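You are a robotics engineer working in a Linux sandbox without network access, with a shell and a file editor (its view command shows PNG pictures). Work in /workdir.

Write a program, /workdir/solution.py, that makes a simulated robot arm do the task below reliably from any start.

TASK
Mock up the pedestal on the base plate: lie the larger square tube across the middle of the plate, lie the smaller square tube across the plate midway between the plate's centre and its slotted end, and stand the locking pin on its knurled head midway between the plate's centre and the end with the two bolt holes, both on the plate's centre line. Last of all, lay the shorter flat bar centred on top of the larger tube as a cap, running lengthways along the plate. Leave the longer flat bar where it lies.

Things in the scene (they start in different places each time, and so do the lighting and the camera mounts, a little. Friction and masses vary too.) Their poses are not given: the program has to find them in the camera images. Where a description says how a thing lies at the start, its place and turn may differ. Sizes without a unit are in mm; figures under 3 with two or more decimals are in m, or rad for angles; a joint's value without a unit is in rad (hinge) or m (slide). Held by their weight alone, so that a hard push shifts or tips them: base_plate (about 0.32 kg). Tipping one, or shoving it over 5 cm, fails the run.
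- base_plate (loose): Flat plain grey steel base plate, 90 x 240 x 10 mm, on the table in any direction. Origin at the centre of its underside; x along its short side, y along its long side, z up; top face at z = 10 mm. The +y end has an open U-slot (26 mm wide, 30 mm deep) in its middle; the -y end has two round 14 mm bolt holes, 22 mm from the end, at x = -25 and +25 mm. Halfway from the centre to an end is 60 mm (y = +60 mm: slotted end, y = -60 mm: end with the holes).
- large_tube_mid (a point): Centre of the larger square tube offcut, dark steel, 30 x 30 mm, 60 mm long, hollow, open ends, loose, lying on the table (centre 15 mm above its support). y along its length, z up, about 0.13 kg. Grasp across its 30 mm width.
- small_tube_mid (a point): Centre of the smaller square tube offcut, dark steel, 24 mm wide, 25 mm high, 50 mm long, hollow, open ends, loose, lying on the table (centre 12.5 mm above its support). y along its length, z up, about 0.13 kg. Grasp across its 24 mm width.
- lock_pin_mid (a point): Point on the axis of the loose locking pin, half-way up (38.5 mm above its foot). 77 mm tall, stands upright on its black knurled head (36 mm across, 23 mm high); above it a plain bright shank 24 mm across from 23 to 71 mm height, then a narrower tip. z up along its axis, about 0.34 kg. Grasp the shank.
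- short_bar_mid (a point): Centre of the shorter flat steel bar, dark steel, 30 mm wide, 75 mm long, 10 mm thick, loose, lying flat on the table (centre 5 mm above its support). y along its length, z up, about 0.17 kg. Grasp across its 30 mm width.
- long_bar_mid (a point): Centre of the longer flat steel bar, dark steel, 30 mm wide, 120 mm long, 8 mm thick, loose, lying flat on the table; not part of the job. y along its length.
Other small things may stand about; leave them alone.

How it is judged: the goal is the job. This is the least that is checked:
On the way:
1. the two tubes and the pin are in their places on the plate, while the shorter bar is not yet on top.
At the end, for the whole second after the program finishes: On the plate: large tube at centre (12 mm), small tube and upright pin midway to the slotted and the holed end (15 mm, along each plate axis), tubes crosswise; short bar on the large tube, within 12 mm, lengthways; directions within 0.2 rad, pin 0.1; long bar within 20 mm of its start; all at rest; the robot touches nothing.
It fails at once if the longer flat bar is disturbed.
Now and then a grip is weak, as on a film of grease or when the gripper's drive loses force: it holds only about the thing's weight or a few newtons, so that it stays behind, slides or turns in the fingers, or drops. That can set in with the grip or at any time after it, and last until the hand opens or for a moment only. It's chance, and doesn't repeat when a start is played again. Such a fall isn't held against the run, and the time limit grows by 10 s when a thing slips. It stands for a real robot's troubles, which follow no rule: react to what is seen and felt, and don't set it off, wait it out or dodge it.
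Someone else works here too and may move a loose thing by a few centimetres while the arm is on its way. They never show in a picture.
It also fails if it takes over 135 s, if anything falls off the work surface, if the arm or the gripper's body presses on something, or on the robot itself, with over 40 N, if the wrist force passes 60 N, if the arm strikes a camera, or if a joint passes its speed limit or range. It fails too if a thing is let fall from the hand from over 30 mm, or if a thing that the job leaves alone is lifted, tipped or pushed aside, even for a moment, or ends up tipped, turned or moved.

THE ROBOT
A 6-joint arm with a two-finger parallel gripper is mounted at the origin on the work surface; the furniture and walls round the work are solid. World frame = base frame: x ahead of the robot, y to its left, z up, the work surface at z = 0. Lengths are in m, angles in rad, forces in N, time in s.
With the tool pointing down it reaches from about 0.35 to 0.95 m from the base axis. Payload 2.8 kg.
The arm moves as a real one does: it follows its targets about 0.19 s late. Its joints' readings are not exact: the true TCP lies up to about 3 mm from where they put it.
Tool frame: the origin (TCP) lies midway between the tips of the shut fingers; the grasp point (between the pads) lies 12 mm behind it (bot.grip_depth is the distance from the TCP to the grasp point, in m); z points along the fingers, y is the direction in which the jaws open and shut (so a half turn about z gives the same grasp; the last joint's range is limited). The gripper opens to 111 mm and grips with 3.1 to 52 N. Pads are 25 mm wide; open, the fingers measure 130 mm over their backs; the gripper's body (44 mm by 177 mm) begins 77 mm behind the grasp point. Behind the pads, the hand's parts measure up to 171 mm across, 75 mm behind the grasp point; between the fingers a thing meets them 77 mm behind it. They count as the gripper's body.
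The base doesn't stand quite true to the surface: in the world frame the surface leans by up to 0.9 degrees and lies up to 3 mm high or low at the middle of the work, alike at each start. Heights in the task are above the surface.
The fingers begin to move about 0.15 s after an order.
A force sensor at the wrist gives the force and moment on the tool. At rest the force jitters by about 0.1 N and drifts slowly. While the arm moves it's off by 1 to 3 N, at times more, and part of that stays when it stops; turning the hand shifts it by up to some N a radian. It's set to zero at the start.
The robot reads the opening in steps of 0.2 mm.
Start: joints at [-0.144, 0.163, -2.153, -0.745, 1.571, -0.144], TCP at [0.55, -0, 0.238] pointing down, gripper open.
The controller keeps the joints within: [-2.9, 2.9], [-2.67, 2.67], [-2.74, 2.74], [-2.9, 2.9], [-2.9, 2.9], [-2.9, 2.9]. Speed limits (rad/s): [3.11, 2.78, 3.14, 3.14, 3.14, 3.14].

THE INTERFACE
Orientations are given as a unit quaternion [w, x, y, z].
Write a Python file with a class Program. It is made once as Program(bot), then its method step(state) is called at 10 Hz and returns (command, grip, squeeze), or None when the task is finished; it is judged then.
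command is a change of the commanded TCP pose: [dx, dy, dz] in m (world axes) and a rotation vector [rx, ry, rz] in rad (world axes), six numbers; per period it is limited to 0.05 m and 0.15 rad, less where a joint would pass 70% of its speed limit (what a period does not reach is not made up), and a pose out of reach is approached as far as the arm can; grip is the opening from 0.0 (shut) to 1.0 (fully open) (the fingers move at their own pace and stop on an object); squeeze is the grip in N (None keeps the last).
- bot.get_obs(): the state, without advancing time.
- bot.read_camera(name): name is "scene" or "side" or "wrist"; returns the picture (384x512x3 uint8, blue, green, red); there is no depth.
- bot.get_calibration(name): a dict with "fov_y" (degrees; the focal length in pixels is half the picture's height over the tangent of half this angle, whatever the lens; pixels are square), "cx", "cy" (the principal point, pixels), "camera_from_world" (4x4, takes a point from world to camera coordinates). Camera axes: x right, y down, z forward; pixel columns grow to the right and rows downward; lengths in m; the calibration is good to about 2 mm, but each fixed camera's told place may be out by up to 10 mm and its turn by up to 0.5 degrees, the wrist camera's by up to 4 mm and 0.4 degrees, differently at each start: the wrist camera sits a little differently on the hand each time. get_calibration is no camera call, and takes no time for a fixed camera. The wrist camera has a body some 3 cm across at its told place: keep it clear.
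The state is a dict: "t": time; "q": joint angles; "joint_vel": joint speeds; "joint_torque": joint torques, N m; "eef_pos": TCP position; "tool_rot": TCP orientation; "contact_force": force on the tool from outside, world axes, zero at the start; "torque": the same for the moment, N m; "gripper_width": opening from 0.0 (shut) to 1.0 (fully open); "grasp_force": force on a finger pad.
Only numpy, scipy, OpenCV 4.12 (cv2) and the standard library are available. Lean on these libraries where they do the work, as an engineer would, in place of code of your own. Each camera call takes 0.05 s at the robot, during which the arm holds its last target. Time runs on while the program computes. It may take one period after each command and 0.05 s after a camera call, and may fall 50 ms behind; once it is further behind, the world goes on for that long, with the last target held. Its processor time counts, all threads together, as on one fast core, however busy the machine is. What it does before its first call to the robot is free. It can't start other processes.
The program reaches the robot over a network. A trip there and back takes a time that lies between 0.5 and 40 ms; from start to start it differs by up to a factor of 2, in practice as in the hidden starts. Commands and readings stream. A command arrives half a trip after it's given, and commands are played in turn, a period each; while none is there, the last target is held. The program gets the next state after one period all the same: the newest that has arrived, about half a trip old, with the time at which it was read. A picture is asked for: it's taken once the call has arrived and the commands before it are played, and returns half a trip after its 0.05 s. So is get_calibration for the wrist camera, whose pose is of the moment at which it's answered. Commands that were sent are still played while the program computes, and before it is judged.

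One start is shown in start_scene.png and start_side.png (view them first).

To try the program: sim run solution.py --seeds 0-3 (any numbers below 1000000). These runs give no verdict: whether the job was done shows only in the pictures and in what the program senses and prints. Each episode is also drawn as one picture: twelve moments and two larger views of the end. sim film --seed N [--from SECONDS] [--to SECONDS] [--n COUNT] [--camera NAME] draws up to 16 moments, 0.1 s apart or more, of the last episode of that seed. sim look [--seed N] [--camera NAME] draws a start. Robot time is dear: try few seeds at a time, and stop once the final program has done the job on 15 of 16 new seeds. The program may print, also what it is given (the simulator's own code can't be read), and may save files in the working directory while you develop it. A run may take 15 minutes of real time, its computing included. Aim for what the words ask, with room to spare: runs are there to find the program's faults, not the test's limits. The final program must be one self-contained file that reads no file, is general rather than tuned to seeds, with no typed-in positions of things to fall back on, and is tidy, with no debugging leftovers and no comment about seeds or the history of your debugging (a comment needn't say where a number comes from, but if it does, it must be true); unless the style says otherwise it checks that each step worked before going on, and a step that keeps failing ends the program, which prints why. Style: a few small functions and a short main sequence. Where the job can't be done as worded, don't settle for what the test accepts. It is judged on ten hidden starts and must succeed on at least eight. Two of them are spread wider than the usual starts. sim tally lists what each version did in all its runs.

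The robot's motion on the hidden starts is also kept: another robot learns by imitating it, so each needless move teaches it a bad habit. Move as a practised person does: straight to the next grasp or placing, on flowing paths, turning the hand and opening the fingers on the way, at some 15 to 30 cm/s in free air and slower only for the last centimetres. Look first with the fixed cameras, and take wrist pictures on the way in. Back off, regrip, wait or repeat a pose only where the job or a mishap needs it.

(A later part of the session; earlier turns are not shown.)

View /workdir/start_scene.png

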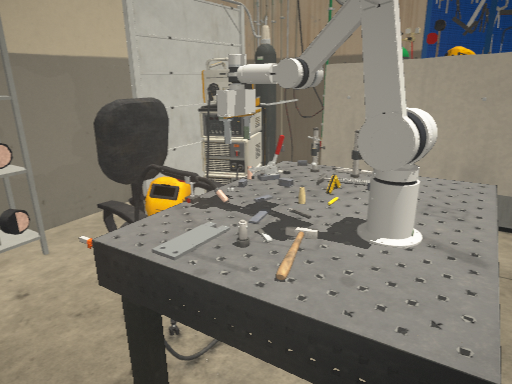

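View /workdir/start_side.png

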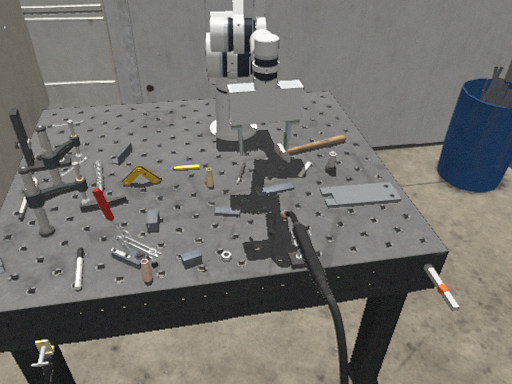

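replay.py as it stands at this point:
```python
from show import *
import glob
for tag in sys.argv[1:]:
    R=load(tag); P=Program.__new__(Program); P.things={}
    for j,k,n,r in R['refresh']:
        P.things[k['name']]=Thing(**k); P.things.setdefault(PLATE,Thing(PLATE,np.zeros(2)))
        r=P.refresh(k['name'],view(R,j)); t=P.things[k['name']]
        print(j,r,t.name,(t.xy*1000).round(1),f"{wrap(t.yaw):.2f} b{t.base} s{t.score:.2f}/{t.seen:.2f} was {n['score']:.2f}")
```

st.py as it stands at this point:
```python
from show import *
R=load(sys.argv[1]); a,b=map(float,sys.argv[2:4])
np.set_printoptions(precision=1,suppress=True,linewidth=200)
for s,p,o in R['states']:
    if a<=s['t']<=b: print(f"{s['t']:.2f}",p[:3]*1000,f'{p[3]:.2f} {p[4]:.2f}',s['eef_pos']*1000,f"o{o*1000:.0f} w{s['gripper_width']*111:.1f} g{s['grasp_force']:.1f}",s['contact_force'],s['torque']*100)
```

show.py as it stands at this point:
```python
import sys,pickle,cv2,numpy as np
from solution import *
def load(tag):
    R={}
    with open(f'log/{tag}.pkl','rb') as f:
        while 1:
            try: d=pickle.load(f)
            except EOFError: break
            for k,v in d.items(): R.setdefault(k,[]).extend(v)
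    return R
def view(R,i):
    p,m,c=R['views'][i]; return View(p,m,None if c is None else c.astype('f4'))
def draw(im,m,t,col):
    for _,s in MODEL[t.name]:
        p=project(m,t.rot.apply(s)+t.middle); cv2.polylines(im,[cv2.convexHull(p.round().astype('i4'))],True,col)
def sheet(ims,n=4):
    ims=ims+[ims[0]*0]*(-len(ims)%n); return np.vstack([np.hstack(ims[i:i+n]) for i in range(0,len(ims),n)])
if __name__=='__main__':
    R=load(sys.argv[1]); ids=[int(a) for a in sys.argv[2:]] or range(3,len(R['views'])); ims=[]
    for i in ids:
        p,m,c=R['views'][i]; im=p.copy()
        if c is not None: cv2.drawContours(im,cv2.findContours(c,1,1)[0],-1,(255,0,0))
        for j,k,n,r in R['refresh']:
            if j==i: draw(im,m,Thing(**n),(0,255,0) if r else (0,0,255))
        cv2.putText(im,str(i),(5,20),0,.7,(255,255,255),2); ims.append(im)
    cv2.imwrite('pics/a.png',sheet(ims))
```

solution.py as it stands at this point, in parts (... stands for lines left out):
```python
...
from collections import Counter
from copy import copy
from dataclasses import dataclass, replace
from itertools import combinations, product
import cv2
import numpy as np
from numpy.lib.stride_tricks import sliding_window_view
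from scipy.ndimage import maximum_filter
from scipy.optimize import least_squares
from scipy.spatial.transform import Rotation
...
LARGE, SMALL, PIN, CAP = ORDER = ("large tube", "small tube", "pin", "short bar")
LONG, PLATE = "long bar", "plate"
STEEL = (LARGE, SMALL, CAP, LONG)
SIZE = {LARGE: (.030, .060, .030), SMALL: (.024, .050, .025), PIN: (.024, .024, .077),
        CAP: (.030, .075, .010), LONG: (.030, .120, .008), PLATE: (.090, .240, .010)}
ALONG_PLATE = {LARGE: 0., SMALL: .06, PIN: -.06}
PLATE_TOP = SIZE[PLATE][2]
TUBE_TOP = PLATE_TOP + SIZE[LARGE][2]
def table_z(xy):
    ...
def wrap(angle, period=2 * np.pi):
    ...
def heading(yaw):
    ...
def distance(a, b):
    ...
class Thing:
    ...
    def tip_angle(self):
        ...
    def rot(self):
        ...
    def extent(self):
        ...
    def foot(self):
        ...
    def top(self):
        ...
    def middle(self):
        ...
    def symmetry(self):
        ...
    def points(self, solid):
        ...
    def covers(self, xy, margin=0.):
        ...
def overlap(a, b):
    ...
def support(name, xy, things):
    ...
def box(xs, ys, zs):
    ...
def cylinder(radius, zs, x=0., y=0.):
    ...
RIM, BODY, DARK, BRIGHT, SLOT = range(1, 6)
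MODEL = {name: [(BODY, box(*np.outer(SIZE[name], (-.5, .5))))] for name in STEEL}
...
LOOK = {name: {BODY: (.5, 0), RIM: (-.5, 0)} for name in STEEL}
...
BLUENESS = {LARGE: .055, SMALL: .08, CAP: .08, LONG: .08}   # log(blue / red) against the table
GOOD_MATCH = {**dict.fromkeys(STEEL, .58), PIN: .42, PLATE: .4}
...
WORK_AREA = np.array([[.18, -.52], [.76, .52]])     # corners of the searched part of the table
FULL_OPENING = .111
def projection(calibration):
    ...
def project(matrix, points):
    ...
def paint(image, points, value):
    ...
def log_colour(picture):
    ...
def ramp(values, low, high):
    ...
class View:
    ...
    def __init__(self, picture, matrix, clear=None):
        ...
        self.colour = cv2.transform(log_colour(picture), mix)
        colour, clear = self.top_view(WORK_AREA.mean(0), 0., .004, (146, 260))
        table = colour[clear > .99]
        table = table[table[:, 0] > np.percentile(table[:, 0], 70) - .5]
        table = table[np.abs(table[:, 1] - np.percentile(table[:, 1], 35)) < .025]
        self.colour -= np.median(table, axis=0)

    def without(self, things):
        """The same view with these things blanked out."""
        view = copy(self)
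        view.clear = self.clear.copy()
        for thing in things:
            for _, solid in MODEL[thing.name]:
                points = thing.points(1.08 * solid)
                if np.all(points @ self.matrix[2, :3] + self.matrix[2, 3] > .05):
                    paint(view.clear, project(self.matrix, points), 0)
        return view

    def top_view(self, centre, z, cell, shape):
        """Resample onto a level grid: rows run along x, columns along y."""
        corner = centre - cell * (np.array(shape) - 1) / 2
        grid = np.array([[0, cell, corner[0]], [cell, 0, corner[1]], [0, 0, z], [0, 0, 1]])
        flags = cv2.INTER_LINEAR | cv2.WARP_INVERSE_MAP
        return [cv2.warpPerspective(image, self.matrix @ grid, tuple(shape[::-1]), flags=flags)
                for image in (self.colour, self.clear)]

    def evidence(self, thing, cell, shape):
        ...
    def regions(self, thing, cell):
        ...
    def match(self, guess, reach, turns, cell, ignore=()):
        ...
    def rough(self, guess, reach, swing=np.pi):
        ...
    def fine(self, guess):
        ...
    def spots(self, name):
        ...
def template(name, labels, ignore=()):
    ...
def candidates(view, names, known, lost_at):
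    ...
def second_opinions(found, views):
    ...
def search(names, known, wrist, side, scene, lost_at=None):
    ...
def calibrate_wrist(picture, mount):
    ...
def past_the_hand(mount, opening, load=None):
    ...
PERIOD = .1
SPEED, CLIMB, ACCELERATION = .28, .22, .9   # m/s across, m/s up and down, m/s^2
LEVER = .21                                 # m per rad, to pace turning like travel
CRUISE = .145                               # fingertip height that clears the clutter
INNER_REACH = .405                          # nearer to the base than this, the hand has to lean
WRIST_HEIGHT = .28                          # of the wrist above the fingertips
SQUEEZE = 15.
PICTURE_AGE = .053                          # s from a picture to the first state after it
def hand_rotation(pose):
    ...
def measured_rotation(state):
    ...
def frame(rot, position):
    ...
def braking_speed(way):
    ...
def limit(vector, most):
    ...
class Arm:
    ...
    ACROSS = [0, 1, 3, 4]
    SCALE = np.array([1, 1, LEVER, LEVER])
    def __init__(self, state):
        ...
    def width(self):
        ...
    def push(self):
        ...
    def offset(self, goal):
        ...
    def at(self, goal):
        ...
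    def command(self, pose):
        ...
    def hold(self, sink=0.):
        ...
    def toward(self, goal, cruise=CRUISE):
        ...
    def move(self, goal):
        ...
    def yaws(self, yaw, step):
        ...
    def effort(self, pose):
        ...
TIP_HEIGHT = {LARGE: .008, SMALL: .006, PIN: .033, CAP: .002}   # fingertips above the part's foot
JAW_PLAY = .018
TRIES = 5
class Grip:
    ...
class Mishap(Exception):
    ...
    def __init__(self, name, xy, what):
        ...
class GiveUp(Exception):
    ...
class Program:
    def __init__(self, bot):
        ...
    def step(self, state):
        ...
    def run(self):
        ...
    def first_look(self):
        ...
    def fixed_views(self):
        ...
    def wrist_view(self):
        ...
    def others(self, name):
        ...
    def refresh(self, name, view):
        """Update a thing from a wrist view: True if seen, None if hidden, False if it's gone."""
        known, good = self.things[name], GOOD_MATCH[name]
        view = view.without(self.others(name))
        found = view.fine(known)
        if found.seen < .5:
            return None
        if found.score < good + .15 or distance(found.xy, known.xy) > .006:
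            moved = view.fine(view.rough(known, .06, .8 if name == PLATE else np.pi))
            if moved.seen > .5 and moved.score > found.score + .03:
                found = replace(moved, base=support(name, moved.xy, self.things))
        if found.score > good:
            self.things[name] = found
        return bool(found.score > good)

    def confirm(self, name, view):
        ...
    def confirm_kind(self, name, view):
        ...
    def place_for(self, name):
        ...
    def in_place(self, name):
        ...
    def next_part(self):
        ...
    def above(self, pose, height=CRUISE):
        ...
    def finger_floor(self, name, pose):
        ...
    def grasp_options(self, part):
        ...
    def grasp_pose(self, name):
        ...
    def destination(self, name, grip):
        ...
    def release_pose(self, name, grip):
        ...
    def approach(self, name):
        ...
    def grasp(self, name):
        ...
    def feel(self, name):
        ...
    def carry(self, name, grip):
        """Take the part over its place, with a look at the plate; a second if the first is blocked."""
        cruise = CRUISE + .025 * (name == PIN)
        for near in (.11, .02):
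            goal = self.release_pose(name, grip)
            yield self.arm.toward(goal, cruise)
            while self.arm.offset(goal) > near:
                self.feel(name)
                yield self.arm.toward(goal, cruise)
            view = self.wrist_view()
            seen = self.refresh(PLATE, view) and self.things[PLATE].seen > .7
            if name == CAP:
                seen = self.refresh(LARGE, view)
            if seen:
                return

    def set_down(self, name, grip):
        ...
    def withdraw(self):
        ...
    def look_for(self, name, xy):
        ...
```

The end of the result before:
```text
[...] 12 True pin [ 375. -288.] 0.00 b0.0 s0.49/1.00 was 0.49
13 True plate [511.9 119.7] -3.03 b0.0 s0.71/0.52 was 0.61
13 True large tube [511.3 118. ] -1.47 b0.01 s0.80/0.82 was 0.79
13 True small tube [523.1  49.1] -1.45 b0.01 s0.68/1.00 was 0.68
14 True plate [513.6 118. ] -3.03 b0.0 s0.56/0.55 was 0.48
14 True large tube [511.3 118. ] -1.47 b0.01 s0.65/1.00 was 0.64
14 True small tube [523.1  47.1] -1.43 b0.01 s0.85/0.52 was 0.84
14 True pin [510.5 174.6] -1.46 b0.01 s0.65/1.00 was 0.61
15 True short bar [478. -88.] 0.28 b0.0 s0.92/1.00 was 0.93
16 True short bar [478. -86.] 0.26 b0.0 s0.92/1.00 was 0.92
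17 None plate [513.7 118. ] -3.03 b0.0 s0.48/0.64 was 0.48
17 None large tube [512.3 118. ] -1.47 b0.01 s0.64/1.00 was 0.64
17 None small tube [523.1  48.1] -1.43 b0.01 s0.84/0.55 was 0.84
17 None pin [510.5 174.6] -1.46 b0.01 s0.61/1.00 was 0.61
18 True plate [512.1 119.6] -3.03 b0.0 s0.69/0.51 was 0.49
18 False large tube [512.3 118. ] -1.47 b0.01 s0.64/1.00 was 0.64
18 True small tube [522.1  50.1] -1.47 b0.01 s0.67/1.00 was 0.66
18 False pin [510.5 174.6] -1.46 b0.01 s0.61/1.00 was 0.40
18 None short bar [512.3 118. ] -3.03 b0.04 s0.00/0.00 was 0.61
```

```bash
cd /workdir; python3 - <<'E'
s=open('solution.py').read()
a=s.index("    def without("); b=s.index("    def top_view(")
s=s[:a]+'''    def singling_out(self, thing, others):
        """The same view with the other things blanked out, but for where the thing lies on them."""
        mask = np.ones_like(self.clear)
        under = [other for other in others if other.base < thing.base]
        over = [other for other in others if other.base >= thing.base]
        for shown in (*under, thing, *over):
            for _, solid in MODEL[shown.name]:
                points = shown.points(1.08 * solid)
                if np.all(points @ self.matrix[2, :3] + self.matrix[2, 3] > .05):
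                    paint(mask, project(self.matrix, points), float(shown is thing))
        view = copy(self)
        view.clear = self.clear * mask
        return view

'''+s[b:]
s=s.replace('''        view = view.without(self.others(name))
        found = view.fine(known)
        if found.seen < .5:
            return None
''','''        enough = .4 if name == PLATE else .55
        view = view.singling_out(known, self.others(name))
        found = view.fine(known)
        if found.seen < enough:
            return None
''').replace("if moved.seen > .5 and","if moved.seen > enough and").replace('''            self.things[name] = found
        return bool(found.score > good)
''','''            self.things[name] = found
            return True
        return False if found.seen > .8 else None
''').replace("self.things[PLATE].seen > .7","self.things[PLATE].seen > .55")
open('solution.py','w').write(s)
E
python3 replay.py 2334669 2331973 | grep -E '^(17|18)'; python3 mkdev.py; time sim run dev.py --seeds 1-4
```

```text
17 None plate [513.7 118. ] -3.03 b0.0 s0.48/0.64 was 0.48
17 None large tube [512.3 118. ] -1.47 b0.01 s0.64/1.00 was 0.64
17 None small tube [523.1  48.1] -1.43 b0.01 s0.84/0.55 was 0.84
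17 None pin [510.5 174.6] -1.46 b0.01 s0.61/1.00 was 0.61
18 True plate [512.1 119.6] -3.03 b0.0 s0.69/0.51 was 0.49
18 False large tube [512.3 118. ] -1.47 b0.01 s0.64/1.00 was 0.64
18 True small tube [522.1  50.1] -1.47 b0.01 s0.67/1.00 was 0.66
18 None pin [510.5 174.6] -1.46 b0.01 s0.61/1.00 was 0.40
18 True short bar [513.3 117. ] -3.03 b0.04 s0.76/0.84 was 0.61
17 None plate [632.7 332.3] 2.82 b0.0 s0.56/0.63 was 0.56
17 None large tube [634.  331.7] -1.91 b0.01 s0.78/1.00 was 0.78
17 None small tube [615.8 275.1] -1.96 b0.01 s0.74/0.77 was 0.74
17 None pin [653.8 385.9] -1.90 b0.01 s0.42/1.00 was 0.42
18 True plate [632.7 332.3] 2.83 b0.0 s0.75/0.53 was 0.54
18 False large tube [634.  331.7] -1.91 b0.01 s0.78/1.00 was 0.66
18 True small tube [615.8 274.1] -1.90 b0.01 s0.80/1.00 was 0.80
18 None pin [653.8 385.9] -1.90 b0.01 s0.42/1.00 was 0.51
18 True short bar [635.  331.7] 2.75 b0.04 s0.72/0.83 was 0.00
seed 1: ran (37.78 s, 1.16 s of it while the program computed)
  peaks (forces smoothed over 0.04 s; joint_speed as a share of its limit): {'wrist_N': 10.39, 'joint_speed': 0.43}
  printed:
    log 44937851
    search [2, 0, 1] 0.10s plate [632.6 332.2] yaw 2.80 base 0.00 s0.71/1.00
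    search [2, 0, 1] 0.76s large tube [507. -38.] yaw -0.74 base 0.00 s0.84/1.00 | small tube [377. 273.] yaw -1.04 base 0.00 s0.82/1.00 | short bar [ 564. -224.] yaw 0.84 base 0.00 s0.85/1.00 | long bar [377. 109.] yaw 0.26 base 0.00 s0.66/0.61
    search [2, 0, 1] 0.24s pin [ 511. -294.] yaw 0.00 base 0.00 s0.46/1.00
     1.8 v3 True large tube [506. -38.] yaw -0.74 base 0.00 s0.89/0.99 d1  8ms
     2.5 v4 True large tube [507. -39.] yaw -0.74 base 0.00 s0.84/1.00 d1  10ms
    At 4.0 s the large tube has slipped from the fingers.
     4.6 v5 None KEPT plate [632.6 332.2] yaw 2.80 base 0.00 s0.71/1.00 d0  27ms
    search [5, 6, 7] 0.25s large tube [510. -41.] yaw -0.76 base 0.00 s0.78/1.00
     4.6 v8 True large tube [510. -42.] yaw -0.76 base 0.00 s0.85/1.00 d1  8ms
     5.7 v9 True large tube [511. -41.] yaw -0.74 base 0.00 s0.87/1.00 d1  8ms
     8.7 v10 True plate [631.  332.2] yaw 2.80 base 0.00 s0.81/0.57 d2  20ms
     11.4 v11 True plate [629.4 330.6] yaw 2.80 base 0.00 s0.75/0.84 d2  20ms
     11.4 v11 True large tube [631.  333.2] yaw -1.93 base 0.01 s0.82/0.98 d1 err [1.6 2.6] -0.02 8ms
     12.4 v12 True small tube [375. 272.] yaw -1.02 base 0.00 s0.92/0.81 d2  8ms
     13.2 v13 True small tube [374. 271.] yaw -1.00 base 0.00 s0.87/0.99 d1  8ms
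     15.5 v14 True plate [632.6 330.6] yaw 2.80 base 0.00 s0.75/0.44 d3  20ms
     16.0 v15 True plate [631.  330.6] yaw 2.81 base 0.00 s0.76/0.85 d2  32ms
     18.4 v16 True plate [629.4 330.6] yaw 2.81 base 0.00 s0.72/0.65 d2  28ms
     18.4 v16 True small tube [613.5 273.9] yaw -1.92 base 0.01 s0.84/0.97 d2 err [3.6 0. ] -0.02 8ms
     18.4 v16 True large tube [631.  332.2] yaw -1.93 base 0.01 s0.83/0.72 d1 err [1.6 1.6] -0.03 14ms
     20.3 v17 True pin [ 506. -293.] yaw 0.00 base 0.00 s0.54/1.00 d5  8ms
     20.8 v18 True pin [ 507. -293.] yaw 0.00 base 0.00 s0.55/0.99 d1  5ms
     24.7 v19 True plate [629.4 332.2] yaw 2.80 base 0.00 s0.74/0.64 d2  16ms
     27.2 v20 True plate [629.4 330.6] yaw 2.81 base 0.00 s0.75/0.73 d2  19ms
     27.2 v20 True pin [649.5 388.7] yaw -1.91 base 0.01 s0.57/1.00 d0 err [0.6 1.4] -0.01 5ms
     27.2 v20 True small tube [613.5 272.9] yaw -1.90 base 0.01 s0.84/1.00 d1 err [ 3.6 -1. ] 0.00 4ms
     27.2 v20 True large tube [632.  333.2] yaw -1.87 base 0.01 s0.83/1.00 d1 err [2.6 2.6] 0.03 8ms
     29.2 v21 True short bar [ 565. -222.] yaw 0.82 base 0.00 s0.91/1.00 d2  12ms
     29.9 v22 True short bar [ 563. -221.] yaw 0.84 base 0.00 s0.90/0.98 d2  12ms
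     33.4 v23 None KEPT plate [629.4 330.6] yaw 2.81 base 0.00 s0.75/0.73 d0  24ms
     33.4 v23 None KEPT large tube [632.  333.2] yaw -1.87 base 0.01 s0.83/1.00 d0 err [2.6 2.6] 0.03 12ms
     33.9 v24 None KEPT plate [629.4 330.6] yaw 2.81 base 0.00 s0.75/0.73 d0  28ms
     33.9 v24 None KEPT large tube [632.  333.2] yaw -1.87 base 0.01 s0.83/1.00 d0 err [2.6 2.6] 0.03 12ms
     36.1 v25 True plate [632.6 332.2] yaw 2.82 base 0.00 s0.77/0.49 d4  20ms
     36.1 v25 True short bar [633.  332.2] yaw 2.79 base 0.04 s0.74/0.83 d1 err [ 1. -1.] -0.03 4ms
     36.1 v25 None KEPT pin [649.5 388.7] yaw -1.91 base 0.01 s0.57/1.00 d0 err [-2.1 -0.4] -0.02 4ms
     36.1 v25 True small tube [615.5 274.9] yaw -1.90 base 0.01 s0.80/1.00 d3 err [ 1.8 -0.4] -0.01 8ms
     36.1 v25 None KEPT large tube [632.  333.2] yaw -1.87 base 0.01 s0.83/1.00 d0 err [-0.6  1. ] 0.02 4ms
    The pedestal is built.
seed 2: ran (31.51 s, 0.67 s of it while the program computed)
  peaks (forces smoothed over 0.04 s; joint_speed as a share of its limit): {'wrist_N': 9.87, 'joint_speed': 0.42}; upsets: ['large_tube was moved 19 mm at 1.6 s']
  printed:
    log 44938944
    search [2, 0, 1] 0.12s plate [525. 224.] yaw -2.57 base 0.00 s0.72/0.67
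    search [2, 0, 1] 0.71s large tube [ 512. -162.] yaw 1.26 base 0.00 s0.81/1.00 | small tube [364. 421.] yaw 1.06 base 0.00 s0.80/1.00 | short bar [438.  40.] yaw 0.00 base 0.00 s0.85/1.00 | long bar [358.  80.] yaw 0.17 base 0.00 s0.71/1.00
    search [2, 0, 1] 0.27s pin [ 598. -195.] yaw 0.00 base 0.00 s0.62/1.00
     1.5 v3 True large tube [ 511. -164.] yaw 1.26 base 0.00 s0.89/1.00 d2  8ms
     2.2 v4 True large tube [ 528. -170.] yaw 1.28 base 0.00 s0.92/1.00 d18  26ms
     2.5 v5 True large tube [ 529. -170.] yaw 1.26 base 0.00 s0.93/1.00 d1  12ms
     5.3 v6 True plate [523.4 225.6] yaw -2.58 base 0.00 s0.81/0.72 d2  20ms
     7.9 v7 True plate [523.4 222.4] yaw -2.58 base 0.00 s0.77/0.83 d3  20ms
     7.9 v7 True large tube [524.4 225.6] yaw -1.03 base 0.01 s0.77/0.99 d1 err [1.  3.2] -0.02 8ms
     8.9 v8 None KEPT small tube [364. 421.] yaw 1.06 base 0.00 s0.80/1.00 d0  4ms
     9.7 v9 True small tube [347. 420.] yaw 1.11 base 0.00 s0.91/0.77 d17  20ms
     10.5 v10 True small tube [347. 420.] yaw 1.13 base 0.00 s0.92/0.96 d0  12ms
     13.2 v11 True plate [523.4 222.4] yaw -2.57 base 0.00 s0.80/0.82 d0  24ms
     15.9 v12 True plate [525.  220.8] yaw -2.57 base 0.00 s0.77/0.66 d2  20ms
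     15.9 v12 True small tube [556.9 170.9] yaw -1.00 base 0.01 s0.78/1.00 d1 err [-0.6  0.6] 0.00 4ms
     15.9 v12 True large tube [524.4 223.6] yaw -1.01 base 0.01 s0.80/0.81 d2 err [-0.6  2.8] -0.01 8ms
     17.1 v13 True pin [ 599. -197.] yaw 0.00 base 0.00 s0.51/1.00 d2  8ms
     17.6 v14 True pin [ 600. -193.] yaw 0.00 base 0.00 s0.65/1.00 d4  0ms
     20.7 v15 True plate [526.6 220.8] yaw -2.57 base 0.00 s0.78/0.80 d2  20ms
     23.3 v16 True plate [525.  220.8] yaw -2.58 base 0.00 s0.76/0.73 d2  20ms
     23.3 v16 True pin [494.1 270.3] yaw -1.00 base 0.01 s0.66/1.00 d1 err [ 1.1 -1.3] 0.01 4ms
     23.3 v16 True small tube [556.9 169.9] yaw -1.02 base 0.01 s0.82/1.00 d1 err [-0.1 -0.1] -0.01 4ms
     23.3 v16 True large tube [524.4 224.6] yaw -1.03 base 0.01 s0.73/0.96 d1 err [-0.6  3.8] -0.02 24ms
     24.3 v17 True short bar [438.  37.] yaw -0.04 base 0.00 s0.93/0.86 d3  4ms
     25.1 v18 True short bar [438.  40.] yaw -0.06 base 0.00 s0.93/1.00 d3  8ms
     27.3 v19 True plate [526.6 222.4] yaw -2.58 base 0.00 s0.78/0.50 d2  28ms
     27.3 v19 True large tube [525.4 223.6] yaw -1.01 base 0.01 s0.70/0.94 d1 err [-1.2  1.2] 0.00 40ms
     29.9 v20 True plate [526.6 222.4] yaw -2.57 base 0.00 s0.76/0.48 d0  20ms
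     29.9 v20 True short bar [527.4 222.6] yaw -2.58 base 0.04 s0.76/0.76 d2 err [ 2. -1.] -0.01 8ms
     29.9 v20 True pin [497.1 270.3] yaw -1.00 base 0.01 s0.58/0.92 d3 err [ 3.  -2.6] 0.00 4ms
     29.9 v20 None KEPT small tube [556.9 169.9] yaw -1.02 base 0.01 s0.82/1.00 d0 err [-2.2 -2. ] -0.02 12ms
     29.9 v20 None KEPT large tube [525.4 223.6] yaw -1.01 base 0.01 s0.70/0.94 d0 err [-1.2  1.2] -0.01 8ms
    The pedestal is built.
seed 3: ran (35.83 s, 0.64 s of it while the program computed)
  peaks (forces smoothed over 0.04 s; joint_speed as a share of its limit): {'wrist_N': 19.0, 'joint_speed': 0.42}; upsets: ['large_tube was moved 25 mm at 1.5 s']
  printed:
    log 44941512
    search [2, 0, 1] 0.16s plate [514.4 305.6] yaw 0.53 base 0.00 s0.71/1.00
    search [2, 0, 1] 0.84s large tube [402. 276.] yaw 0.41 base 0.00 s0.85/1.00 | small tube [ 492. -126.] yaw -1.28 base 0.00 s0.78/1.00 | short bar [ 448. -296.] yaw 0.41 base 0.00 s0.72/1.00 | long bar [389.  89.] yaw 0.35 base 0.00 s0.88/0.73
    search [2, 0, 1] 0.25s pin [ 582. -240.] yaw 0.00 base 0.00 s0.60/0.92
     2.2 v3 None KEPT large tube [402. 276.] yaw 0.41 base 0.00 s0.85/1.00 d0  24ms
     2.9 v4 True large tube [376. 294.] yaw 0.35 base 0.00 s0.91/0.70 d32  40ms
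     4.1 v5 True large tube [375. 295.] yaw 0.33 base 0.00 s0.89/1.00 d1  8ms
     6.9 v6 True plate [503.2 304. ] yaw 0.52 base 0.00 s0.65/0.82 d11  52ms
     9.5 v7 True plate [503.2 300.8] yaw 0.51 base 0.00 s0.59/0.82 d3  19ms
     9.5 v7 True large tube [503.2 303. ] yaw 2.11 base 0.01 s0.85/1.00 d1 err [0.  2.2] 0.03 8ms
     10.9 v8 True small tube [ 484. -134.] yaw -1.13 base 0.00 s0.90/1.00 d11  20ms
     11.7 v9 True small tube [ 484. -132.] yaw -1.13 base 0.00 s0.91/1.00 d2  4ms
     14.7 v10 True plate [503.2 302.4] yaw 0.50 base 0.00 s0.71/0.85 d2  20ms
     17.3 v11 True plate [503.2 302.4] yaw 0.52 base 0.00 s0.67/0.79 d0  22ms
     17.3 v11 True small tube [477.4 356.1] yaw 2.09 base 0.01 s0.79/0.98 d3 err [4.  1.6] 0.00 8ms
     17.3 v11 True large tube [504.2 304. ] yaw 2.11 base 0.01 s0.79/0.98 d1 err [1.  1.6] 0.02 8ms
     19.3 v12 True pin [ 582. -240.] yaw 0.00 base 0.00 s0.65/1.00 d0  4ms
     19.8 v13 True pin [ 581. -240.] yaw 0.00 base 0.00 s0.51/0.96 d1  8ms
     22.9 v14 True plate [503.2 304. ] yaw 0.52 base 0.00 s0.74/0.48 d2  24ms
     23.3 v15 True plate [503.2 304. ] yaw 0.51 base 0.00 s0.66/0.60 d0  18ms
     25.4 v16 True plate [503.2 302.4] yaw 0.51 base 0.00 s0.65/0.60 d2  20ms
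     25.4 v16 True pin [534.5 251.6] yaw 2.08 base 0.01 s0.56/1.00 d2 err [2.  1.6] 0.00 8ms
     25.4 v16 True small tube [476.4 355.1] yaw 2.09 base 0.01 s0.87/1.00 d1 err [2.5 0.3] 0.01 8ms
     25.4 v16 True large tube [503.2 302. ] yaw 2.07 base 0.01 s0.87/0.79 d2 err [ 0.  -0.4] -0.01 8ms
     27.5 v17 True short bar [ 441. -301.] yaw 0.46 base 0.00 s0.92/1.00 d9  36ms
     28.4 v18 True short bar [ 441. -299.] yaw 0.43 base 0.00 s0.91/1.00 d2  8ms
     31.8 v19 None KEPT plate [503.2 302.4] yaw 0.51 base 0.00 s0.65/0.60 d0  20ms
     31.8 v19 None KEPT large tube [503.2 302. ] yaw 2.07 base 0.01 s0.87/0.79 d0 err [ 0.  -0.4] -0.01 12ms
     32.2 v20 None KEPT plate [503.2 302.4] yaw 0.51 base 0.00 s0.65/0.60 d0  24ms
     32.2 v20 None KEPT large tube [503.2 302. ] yaw 2.07 base 0.01 s0.87/0.79 d0 err [ 0.  -0.4] -0.01 8ms
     34.2 v21 True plate [504.8 305.6] yaw 0.51 base 0.00 s0.66/0.46 d4  20ms
     34.2 v21 True short bar [503.2 304. ] yaw 0.53 base 0.04 s0.74/0.75 d2 err [0. 2.] 0.02 8ms
     34.2 v21 True pin [536.5 255.6] yaw 2.08 base 0.01 s0.57/0.96 d4 err [2.4 2.4] 0.00 8ms
     34.2 v21 None KEPT small tube [476.4 355.1] yaw 2.09 base 0.01 s0.87/1.00 d0 err [ 0.9 -2.9] 0.01 4ms
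     34.2 v21 None KEPT large tube [503.2 302. ] yaw 2.07 base 0.01 s0.87/0.79 d0 err [-1.6 -3.6] -0.01 8ms
    The pedestal is built.
seed 4: ran (35.21 s, 1.05 s of it while the program computed)
  peaks (forces smoothed over 0.04 s; joint_speed as a share of its limit): {'wrist_N': 12.0, 'joint_speed': 0.33}
  printed:
    log 44952169
    search [2, 0, 1] 0.13s plate [604.6 302.8] yaw -2.63 base 0.00 s0.71/1.00
    search [2, 0, 1] 0.95s large tube [ 555. -203.] yaw 0.13 base 0.00 s0.87/1.00 | small tube [ 443. -140.] yaw 1.15 base 0.00 s0.71/1.00 | short bar [ 563. -286.] yaw 1.60 base 0.00 s0.85/0.70 | long bar [372.  58.] yaw 0.26 base 0.00 s0.85/1.00
    search [2, 0, 1] 0.19s pin [416. 251.] yaw 0.00 base 0.00 s0.56/1.00
     2.5 v3 True large tube [ 555. -200.] yaw 0.15 base 0.00 s0.93/1.00 d3  4ms
     3.2 v4 True large tube [ 556. -201.] yaw 0.13 base 0.00 s0.93/1.00 d1  8ms
     6.9 v5 True plate [609.4 302.8] yaw -2.64 base 0.00 s0.83/0.81 d5  20ms
     9.4 v6 True plate [609.4 302.8] yaw -2.64 base 0.00 s0.71/0.82 d0  20ms
     9.4 v6 True large tube [611.4 302.8] yaw -1.07 base 0.01 s0.83/0.99 d2 err [2. 0.] 0.00 4ms
     11.1 v7 True small tube [ 446. -134.] yaw 1.04 base 0.00 s0.89/1.00 d7  22ms
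     11.9 v8 True small tube [ 445. -134.] yaw 0.97 base 0.00 s0.91/0.95 d1  12ms
     15.2 v9 True plate [607.8 306. ] yaw -2.65 base 0.00 s0.82/0.51 d4  32ms
     15.6 v10 True plate [609.4 302.8] yaw -2.65 base 0.00 s0.81/0.71 d4  20ms
     18.8 v11 True plate [609.4 302.8] yaw -2.64 base 0.00 s0.77/0.64 d0  24ms
     18.8 v11 True small tube [637.7 249.9] yaw -1.08 base 0.01 s0.81/0.98 d0 err [-0.5 -0.3] -0.01 4ms
     18.8 v11 True large tube [610.4 301.8] yaw -1.09 base 0.01 s0.89/0.70 d1 err [ 1. -1.] -0.02 12ms
     19.4 v12 None KEPT pin [416. 251.] yaw 0.00 base 0.00 s0.56/1.00 d0  4ms
     19.9 v13 True pin [421. 253.] yaw 0.00 base 0.00 s0.51/1.00 d5  8ms
     21.9 v14 True plate [611.  302.8] yaw -2.63 base 0.00 s0.81/0.47 d2  20ms
     22.4 v15 True plate [609.4 302.8] yaw -2.63 base 0.00 s0.77/0.85 d2  20ms
     24.7 v16 True plate [609.4 302.8] yaw -2.63 base 0.00 s0.75/0.72 d0  20ms
     24.7 v16 True pin [580.  354.1] yaw -1.06 base 0.01 s0.50/0.99 d1 err [ 0. -1.] 0.00 4ms
     24.7 v16 True small tube [639.7 249.9] yaw -1.08 base 0.01 s0.83/1.00 d2 err [ 0.9 -0.6] -0.02 8ms
     24.7 v16 True large tube [610.4 302.8] yaw -1.07 base 0.01 s0.79/0.99 d1 err [1. 0.] -0.01 8ms
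     26.8 v17 True short bar [ 563. -283.] yaw 1.58 base 0.00 s0.91/1.00 d3  8ms
     27.6 v18 True short bar [ 563. -284.] yaw 1.58 base 0.00 s0.93/0.98 d1  4ms
     31.1 v19 None KEPT plate [609.4 302.8] yaw -2.63 base 0.00 s0.75/0.72 d0  28ms
     31.1 v19 None KEPT large tube [610.4 302.8] yaw -1.07 base 0.01 s0.79/0.99 d0 err [1. 0.] -0.01 8ms
     31.5 v20 None KEPT plate [609.4 302.8] yaw -2.63 base 0.00 s0.75/0.72 d0  20ms
     31.5 v20 None KEPT large tube [610.4 302.8] yaw -1.07 base 0.01 s0.79/0.99 d0 err [1. 0.] -0.01 8ms
     33.7 v21 True plate [609.4 307.6] yaw -2.62 base 0.00 s0.80/0.47 d5  24ms
     33.7 v21 True short bar [612.4 302.8] yaw -2.61 base 0.04 s0.79/0.84 d2 err [2. 0.] 0.01 8ms
     33.7 v21 None KEPT pin [580.  354.1] yaw -1.06 base 0.01 s0.50/0.99 d0 err [ 0.5 -5.5] -0.01 8ms
     33.7 v21 True small tube [639.7 251.9] yaw -1.08 base 0.01 s0.86/0.99 d2 err [ 0.4 -3.7] -0.03 8ms
     33.7 v21 None KEPT large tube [610.4 302.8] yaw -1.07 base 0.01 s0.79/0.99 d0 err [ 1.  -4.8] -0.02 8ms
    The pedestal is built.
seed 1 drawn, picture: /workdir/pics/film_24_1.png
seed 2 drawn, picture: /workdir/pics/film_24_2.png
seed 3 drawn, picture: /workdir/pics/film_24_3.png
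seed 4 drawn, picture: /workdir/pics/film_24_4.png
4 run

real	0m48.875s
user	0m0.034s
sys	0m0.011s
```

View /workdir/pics/film_24_3.png

```bash
cd /workdir; python3 st.py 44937851 3.2 6; python3 st.py 44941512 2 5;  python3 show.py 44941512 3 4 5 6 14 15 19 20 21 13 17 18
```

View /workdir/pics/a.png

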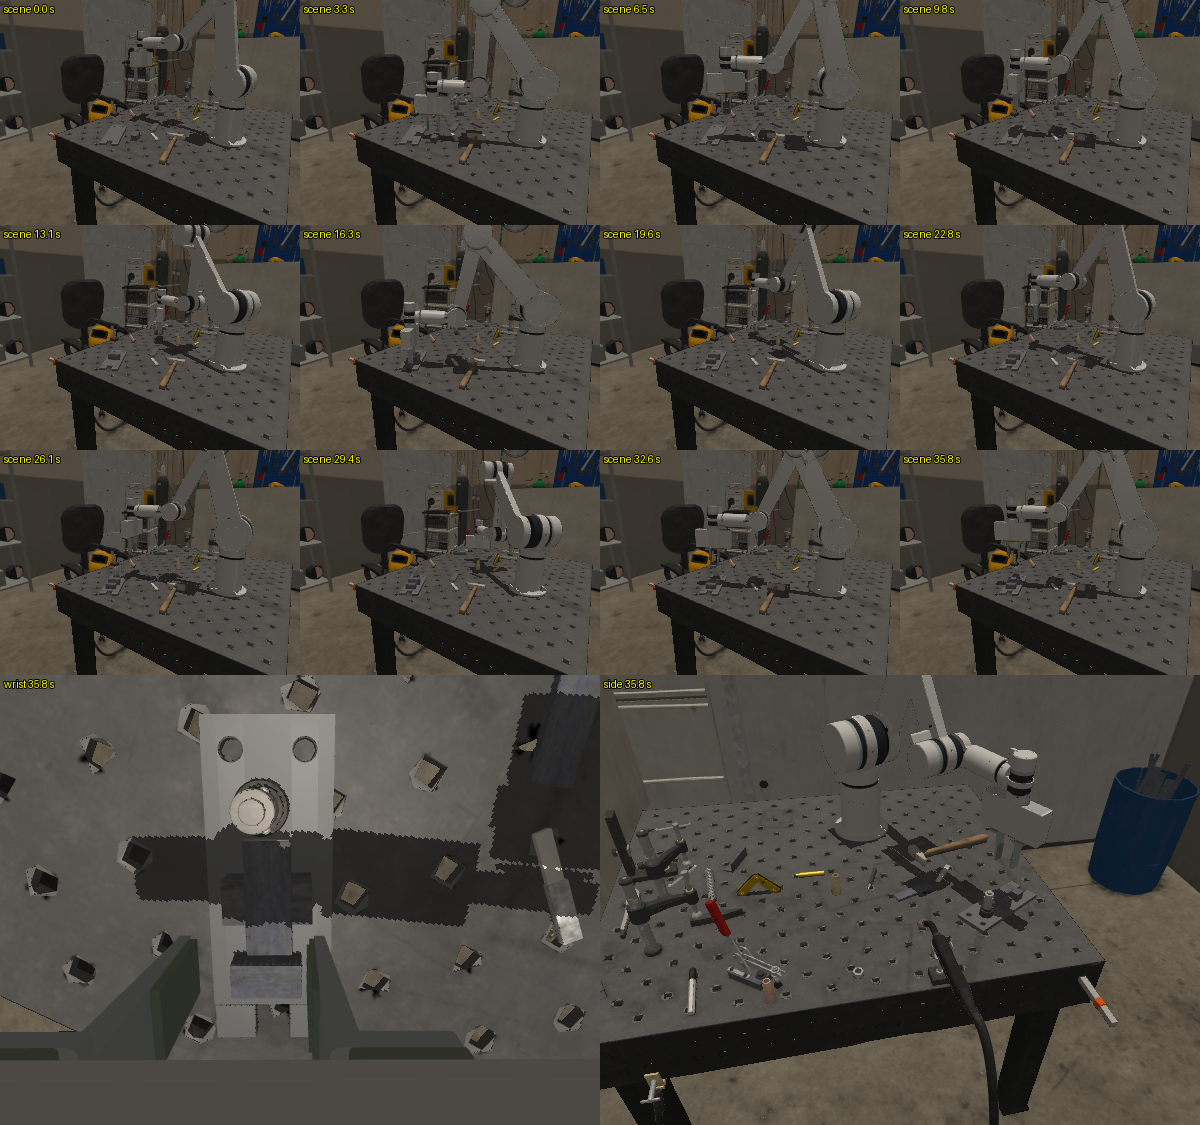

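```text
3.27 [507.  -39.    6.2] 0.83 0.00 [506.7 -38.2   9.8] o0 w48.0 g0.0 [ 0.4  0.6 -0.5] [0.8 1.7 1.7]
3.37 [507.  -39.    6.2] 0.83 0.00 [507.  -38.6   8. ] o0 w47.8 g0.0 [-0.3  0.4 -0.1] [0.4 0.3 0.4]
3.47 [507.  -39.    6.2] 0.83 0.00 [507.3 -38.9   7.4] o0 w39.6 g0.0 [0.1 0.5 0.3] [ 2.1 -1.1  2.4]
3.57 [507.  -39.    6.2] 0.83 0.00 [507.5 -39.    7.5] o0 w30.1 g15.0 [-0.2  0.3 -0.8] [-4.9  3.6 -1.3]
3.67 [507. -39.  17.] 0.83 0.00 [507.6 -39.1   7.5] o0 w30.1 g15.0 [-0.2  1.   1.1] [ 2.3  6.4 -0.2]
3.77 [507.  -39.   38.6] 0.83 0.00 [507.9 -39.2   8.1] o0 w30.1 g8.8 [ 0.7  0.9 -1.2] [-2.6 -5.2  1.1]
3.87 [507.  -39.   60.6] 0.83 0.00 [507.8 -39.1  14.2] o0 w30.1 g8.4 [-0.9  0.6 -3.4] [ 0.6  4.9 -0.4]
3.97 [507.  -39.   82.6] 0.83 0.00 [510.1 -39.7  32.6] o0 w22.3 g0.0 [-0.7  0.6 -3.7] [-0.5  0.   1.2]
4.07 [507.  -39.  104.6] 0.83 0.00 [512.1 -40.2  55.8] o48 w3.5 g0.0 [0.6 1.8 0.3] [0.4 1.6 0.5]
4.17 [507.8 -39.1 126.6] 0.83 0.00 [512.5 -40.3  78.7] o48 w0.7 g0.0 [0.  0.5 0. ] [ 0.6 -1.2 -0.3]
4.27 [507.8 -39.1 148.6] 0.83 0.00 [509.7 -39.6  99.1] o48 w9.1 g0.0 [ 1.2 -0.1 -0.1] [2.3 3.9 0.1]
4.37 [507.8 -39.1 161.9] 0.83 0.00 [508.8 -39.4 120.2] o48 w20.8 g0.0 [ 1.6 -0.3  2.7] [1.7 2.3 0.4]
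4.47 [507.8 -39.1 165. ] 0.83 0.00 [509.8 -39.7 141.6] o48 w33.2 g0.0 [0.5 0.7 0.1] [-1.2  1.  -0.2]
4.57 [507.8 -39.1 165. ] 0.83 0.00 [510.5 -39.8 157.3] o48 w44.7 g0.0 [1.3 0.3 1.2] [0.5 0.2 0.8]
5.21 [510.  -42.  154.2] 0.81 0.00 [508.2 -39.3 165.3] o48 w48.0 g0.0 [0.4 0.5 0.4] [ 1.2 -0.1 -0.3]
5.31 [510.  -42.  132.6] 0.81 0.00 [508.4 -39.5 164.9] o48 w48.0 g0.0 [-0.9  0.8 -0.2] [3.6 7.5 0.9]
5.41 [510.  -42.  110.6] 0.81 0.00 [514.3 -41.9 161.5] o48 w48.0 g0.0 [-0.5 -0.3 -0. ] [ 0.1 -1.2  0.5]
5.51 [510.  -42.   88.6] 0.81 0.00 [517.1 -43.3 145.2] o48 w48.0 g0.0 [0.6 0.2 1.1] [ 0.6 -1.  -0.8]
5.61 [510.  -42.   66.6] 0.81 0.00 [516.6 -43.3 122.3] o48 w48.0 g0.0 [ 0.2  1.4 -0.5] [ 2.   2.2 -0. ]
5.71 [510.  -42.   45.8] 0.81 0.00 [516.5 -43.4  99.4] o48 w48.0 g0.0 [-0.8 -0.1 -2.3] [1.6 0.1 0.7]
5.91 [511.  -41.   31.6] 0.83 0.00 [514.2 -42.9  57.3] o48 w48.0 g0.0 [-1.2  1.7 -2. ] [0.3 1.5 0.6]
2.08 [433.3 217.5 145. ] -0.91 0.00 [456.5 175.6 143.4] o48 w48.0 g0.0 [-1.6  0.3  0.9] [ 0.1 -0.8  0.8]
2.18 [422.9 237.  145. ] -1.00 0.00 [446.2 195.1 143.4] o48 w48.0 g0.0 [-0.2 -0.4 -1.1] [1.3 1.  0.5]
2.36 [412.6 256.2 145. ] -1.08 0.00 [429.7 225.8 143.4] o48 w48.0 g0.0 [ 0.4  1.1 -0.8] [3.8 1.2 1.1]
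2.46 [405.7 269.1 134.2] -1.13 0.00 [422.9 238.3 143.4] o48 w48.0 g0.0 [-1.1 -0.8  1.1] [-2.2  0.9  0.1]
2.56 [402.1 275.8 112.6] -1.16 0.00 [417.6 253.4 144.9] o48 w48.0 g0.0 [-0.9  0.1  1.3] [ 1.7  1.6 -1.5]
2.66 [402.  276.   90.6] -1.16 0.00 [413.1 266.1 137.6] o48 w48.0 g0.0 [ 1.3  0.5 -1.2] [ 3.3  3.1 -1.3]
2.76 [402.  276.   68.6] -1.16 0.00 [409.4 272.8 118.7] o48 w48.0 g0.0 [0.7 0.6 1. ] [1.7 2.  0.5]
2.86 [402.  276.   46.8] -1.16 0.00 [407.3 274.9  95.7] o48 w48.0 g0.0 [ 0.5 -0.9 -0.2] [1.8 1.3 0.6]
3.04 [402.  276.   35.8] -1.16 0.00 [404.2 274.4  56.1] o48 w48.0 g0.0 [-1.1 -1.7 -1.7] [-0.8  0.7  0.7]
3.14 [402.  276.   35.7] -1.16 0.00 [403.7 274.3  45.9] o48 w48.0 g0.0 [-0.8 -0.1 -0.2] [ 0.6 -0.3  0.7]
3.24 [402.  276.   46.3] -1.16 0.00 [403.4 274.3  39.7] o48 w48.0 g0.0 [ 0.3 -1.1 -0.8] [ 0.1 -0.4 -1.5]
3.34 [402.  276.   67.7] -1.16 0.00 [403.1 274.8  39.4] o48 w48.0 g0.0 [-1.  -1.2 -1.8] [0.1 3.3 0.4]
3.44 [399.3 277.8  89.7] -1.17 0.00 [402.2 274.9  47. ] o48 w48.0 g0.0 [-1.7 -0.1 -1.3] [-2.2  1.9  1.1]
3.54 [388.5 285.3 107.9] -1.19 0.00 [402.1 276.   65.5] o48 w48.0 g0.0 [-0.9  1.1 -0.9] [-1.7 -3.6 -0.7]
3.64 [378.4 292.3 115.4] -1.22 0.00 [399.8 280.   88.4] o48 w48.0 g0.0 [ 1.2 -1.4  0.7] [-2.1 -2.1  0.6]
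3.74 [376. 294. 112.] -1.22 0.00 [393.1 286.6 107.3] o48 w48.0 g0.0 [ 0.3 -0.   1.9] [0.2 2.2 0.5]
3.84 [376.  294.   97.8] -1.22 0.00 [386.5 292.2 116.5] o48 w48.0 g0.0 [-0.1 -0.1  0.9] [ 2.3  3.2 -0.1]
3.94 [376.  294.   75.8] -1.22 0.00 [380.7 293.7 112.2] o48 w48.0 g0.0 [-0.5  0.7  0.9] [-0.1  4.4 -0. ]
4.04 [376.  294.   53.8] -1.22 0.00 [380.  294.9 100.3] o48 w48.0 g0.0 [ 0.9 -1.1  0.9] [ 2.   0.6 -0.4]
4.14 [376.  294.   36.8] -1.22 0.00 [379.1 294.7  79.7] o48 w48.0 g0.0 [ 1.2 -0.7 -1.6] [ 0.3 -0.5 -0.7]
4.33 [375.  295.   25.1] -1.25 0.00 [374.5 292.3  42. ] o48 w48.0 g0.0 [ 0.5 -1.  -2.5] [-0.6  1.5  0.8]
4.42 [375.  295.   17.2] -1.25 0.00 [373.9 292.3  33.4] o48 w48.0 g0.0 [0.2 0.1 0.1] [-1.1 -1.5  0.9]
4.53 [375.  295.   11.9] -1.25 0.00 [372.9 292.6  25.7] o48 w48.0 g0.0 [-0.2  0.5  0.2] [ 0.5  0.6 -1.2]
4.62 [375.  295.    8.2] -1.25 0.00 [371.1 291.9  17.3] o48 w48.0 g0.0 [-1.1  0.1 -0.1] [-1.7  0.7  1.4]
4.72 [375.  295.    5.7] -1.25 0.00 [372.3 292.8  11.9] o48 w48.0 g0.0 [ 0.   0.4 -0.8] [-1.  -0.5  2. ]
4.83 [375.  295.    5.1] -1.25 0.00 [373.7 293.7   8.7] o48 w48.0 g0.0 [-0.2  0.5 -0.5] [ 1.1  1.1 -0.3]
4.92 [375.  295.    5.1] -1.25 0.00 [374.4 294.2   6.8] o0 w48.0 g0.0 [ 0.1 -0.1 -1. ] [0.7 1.8 0.1]
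```

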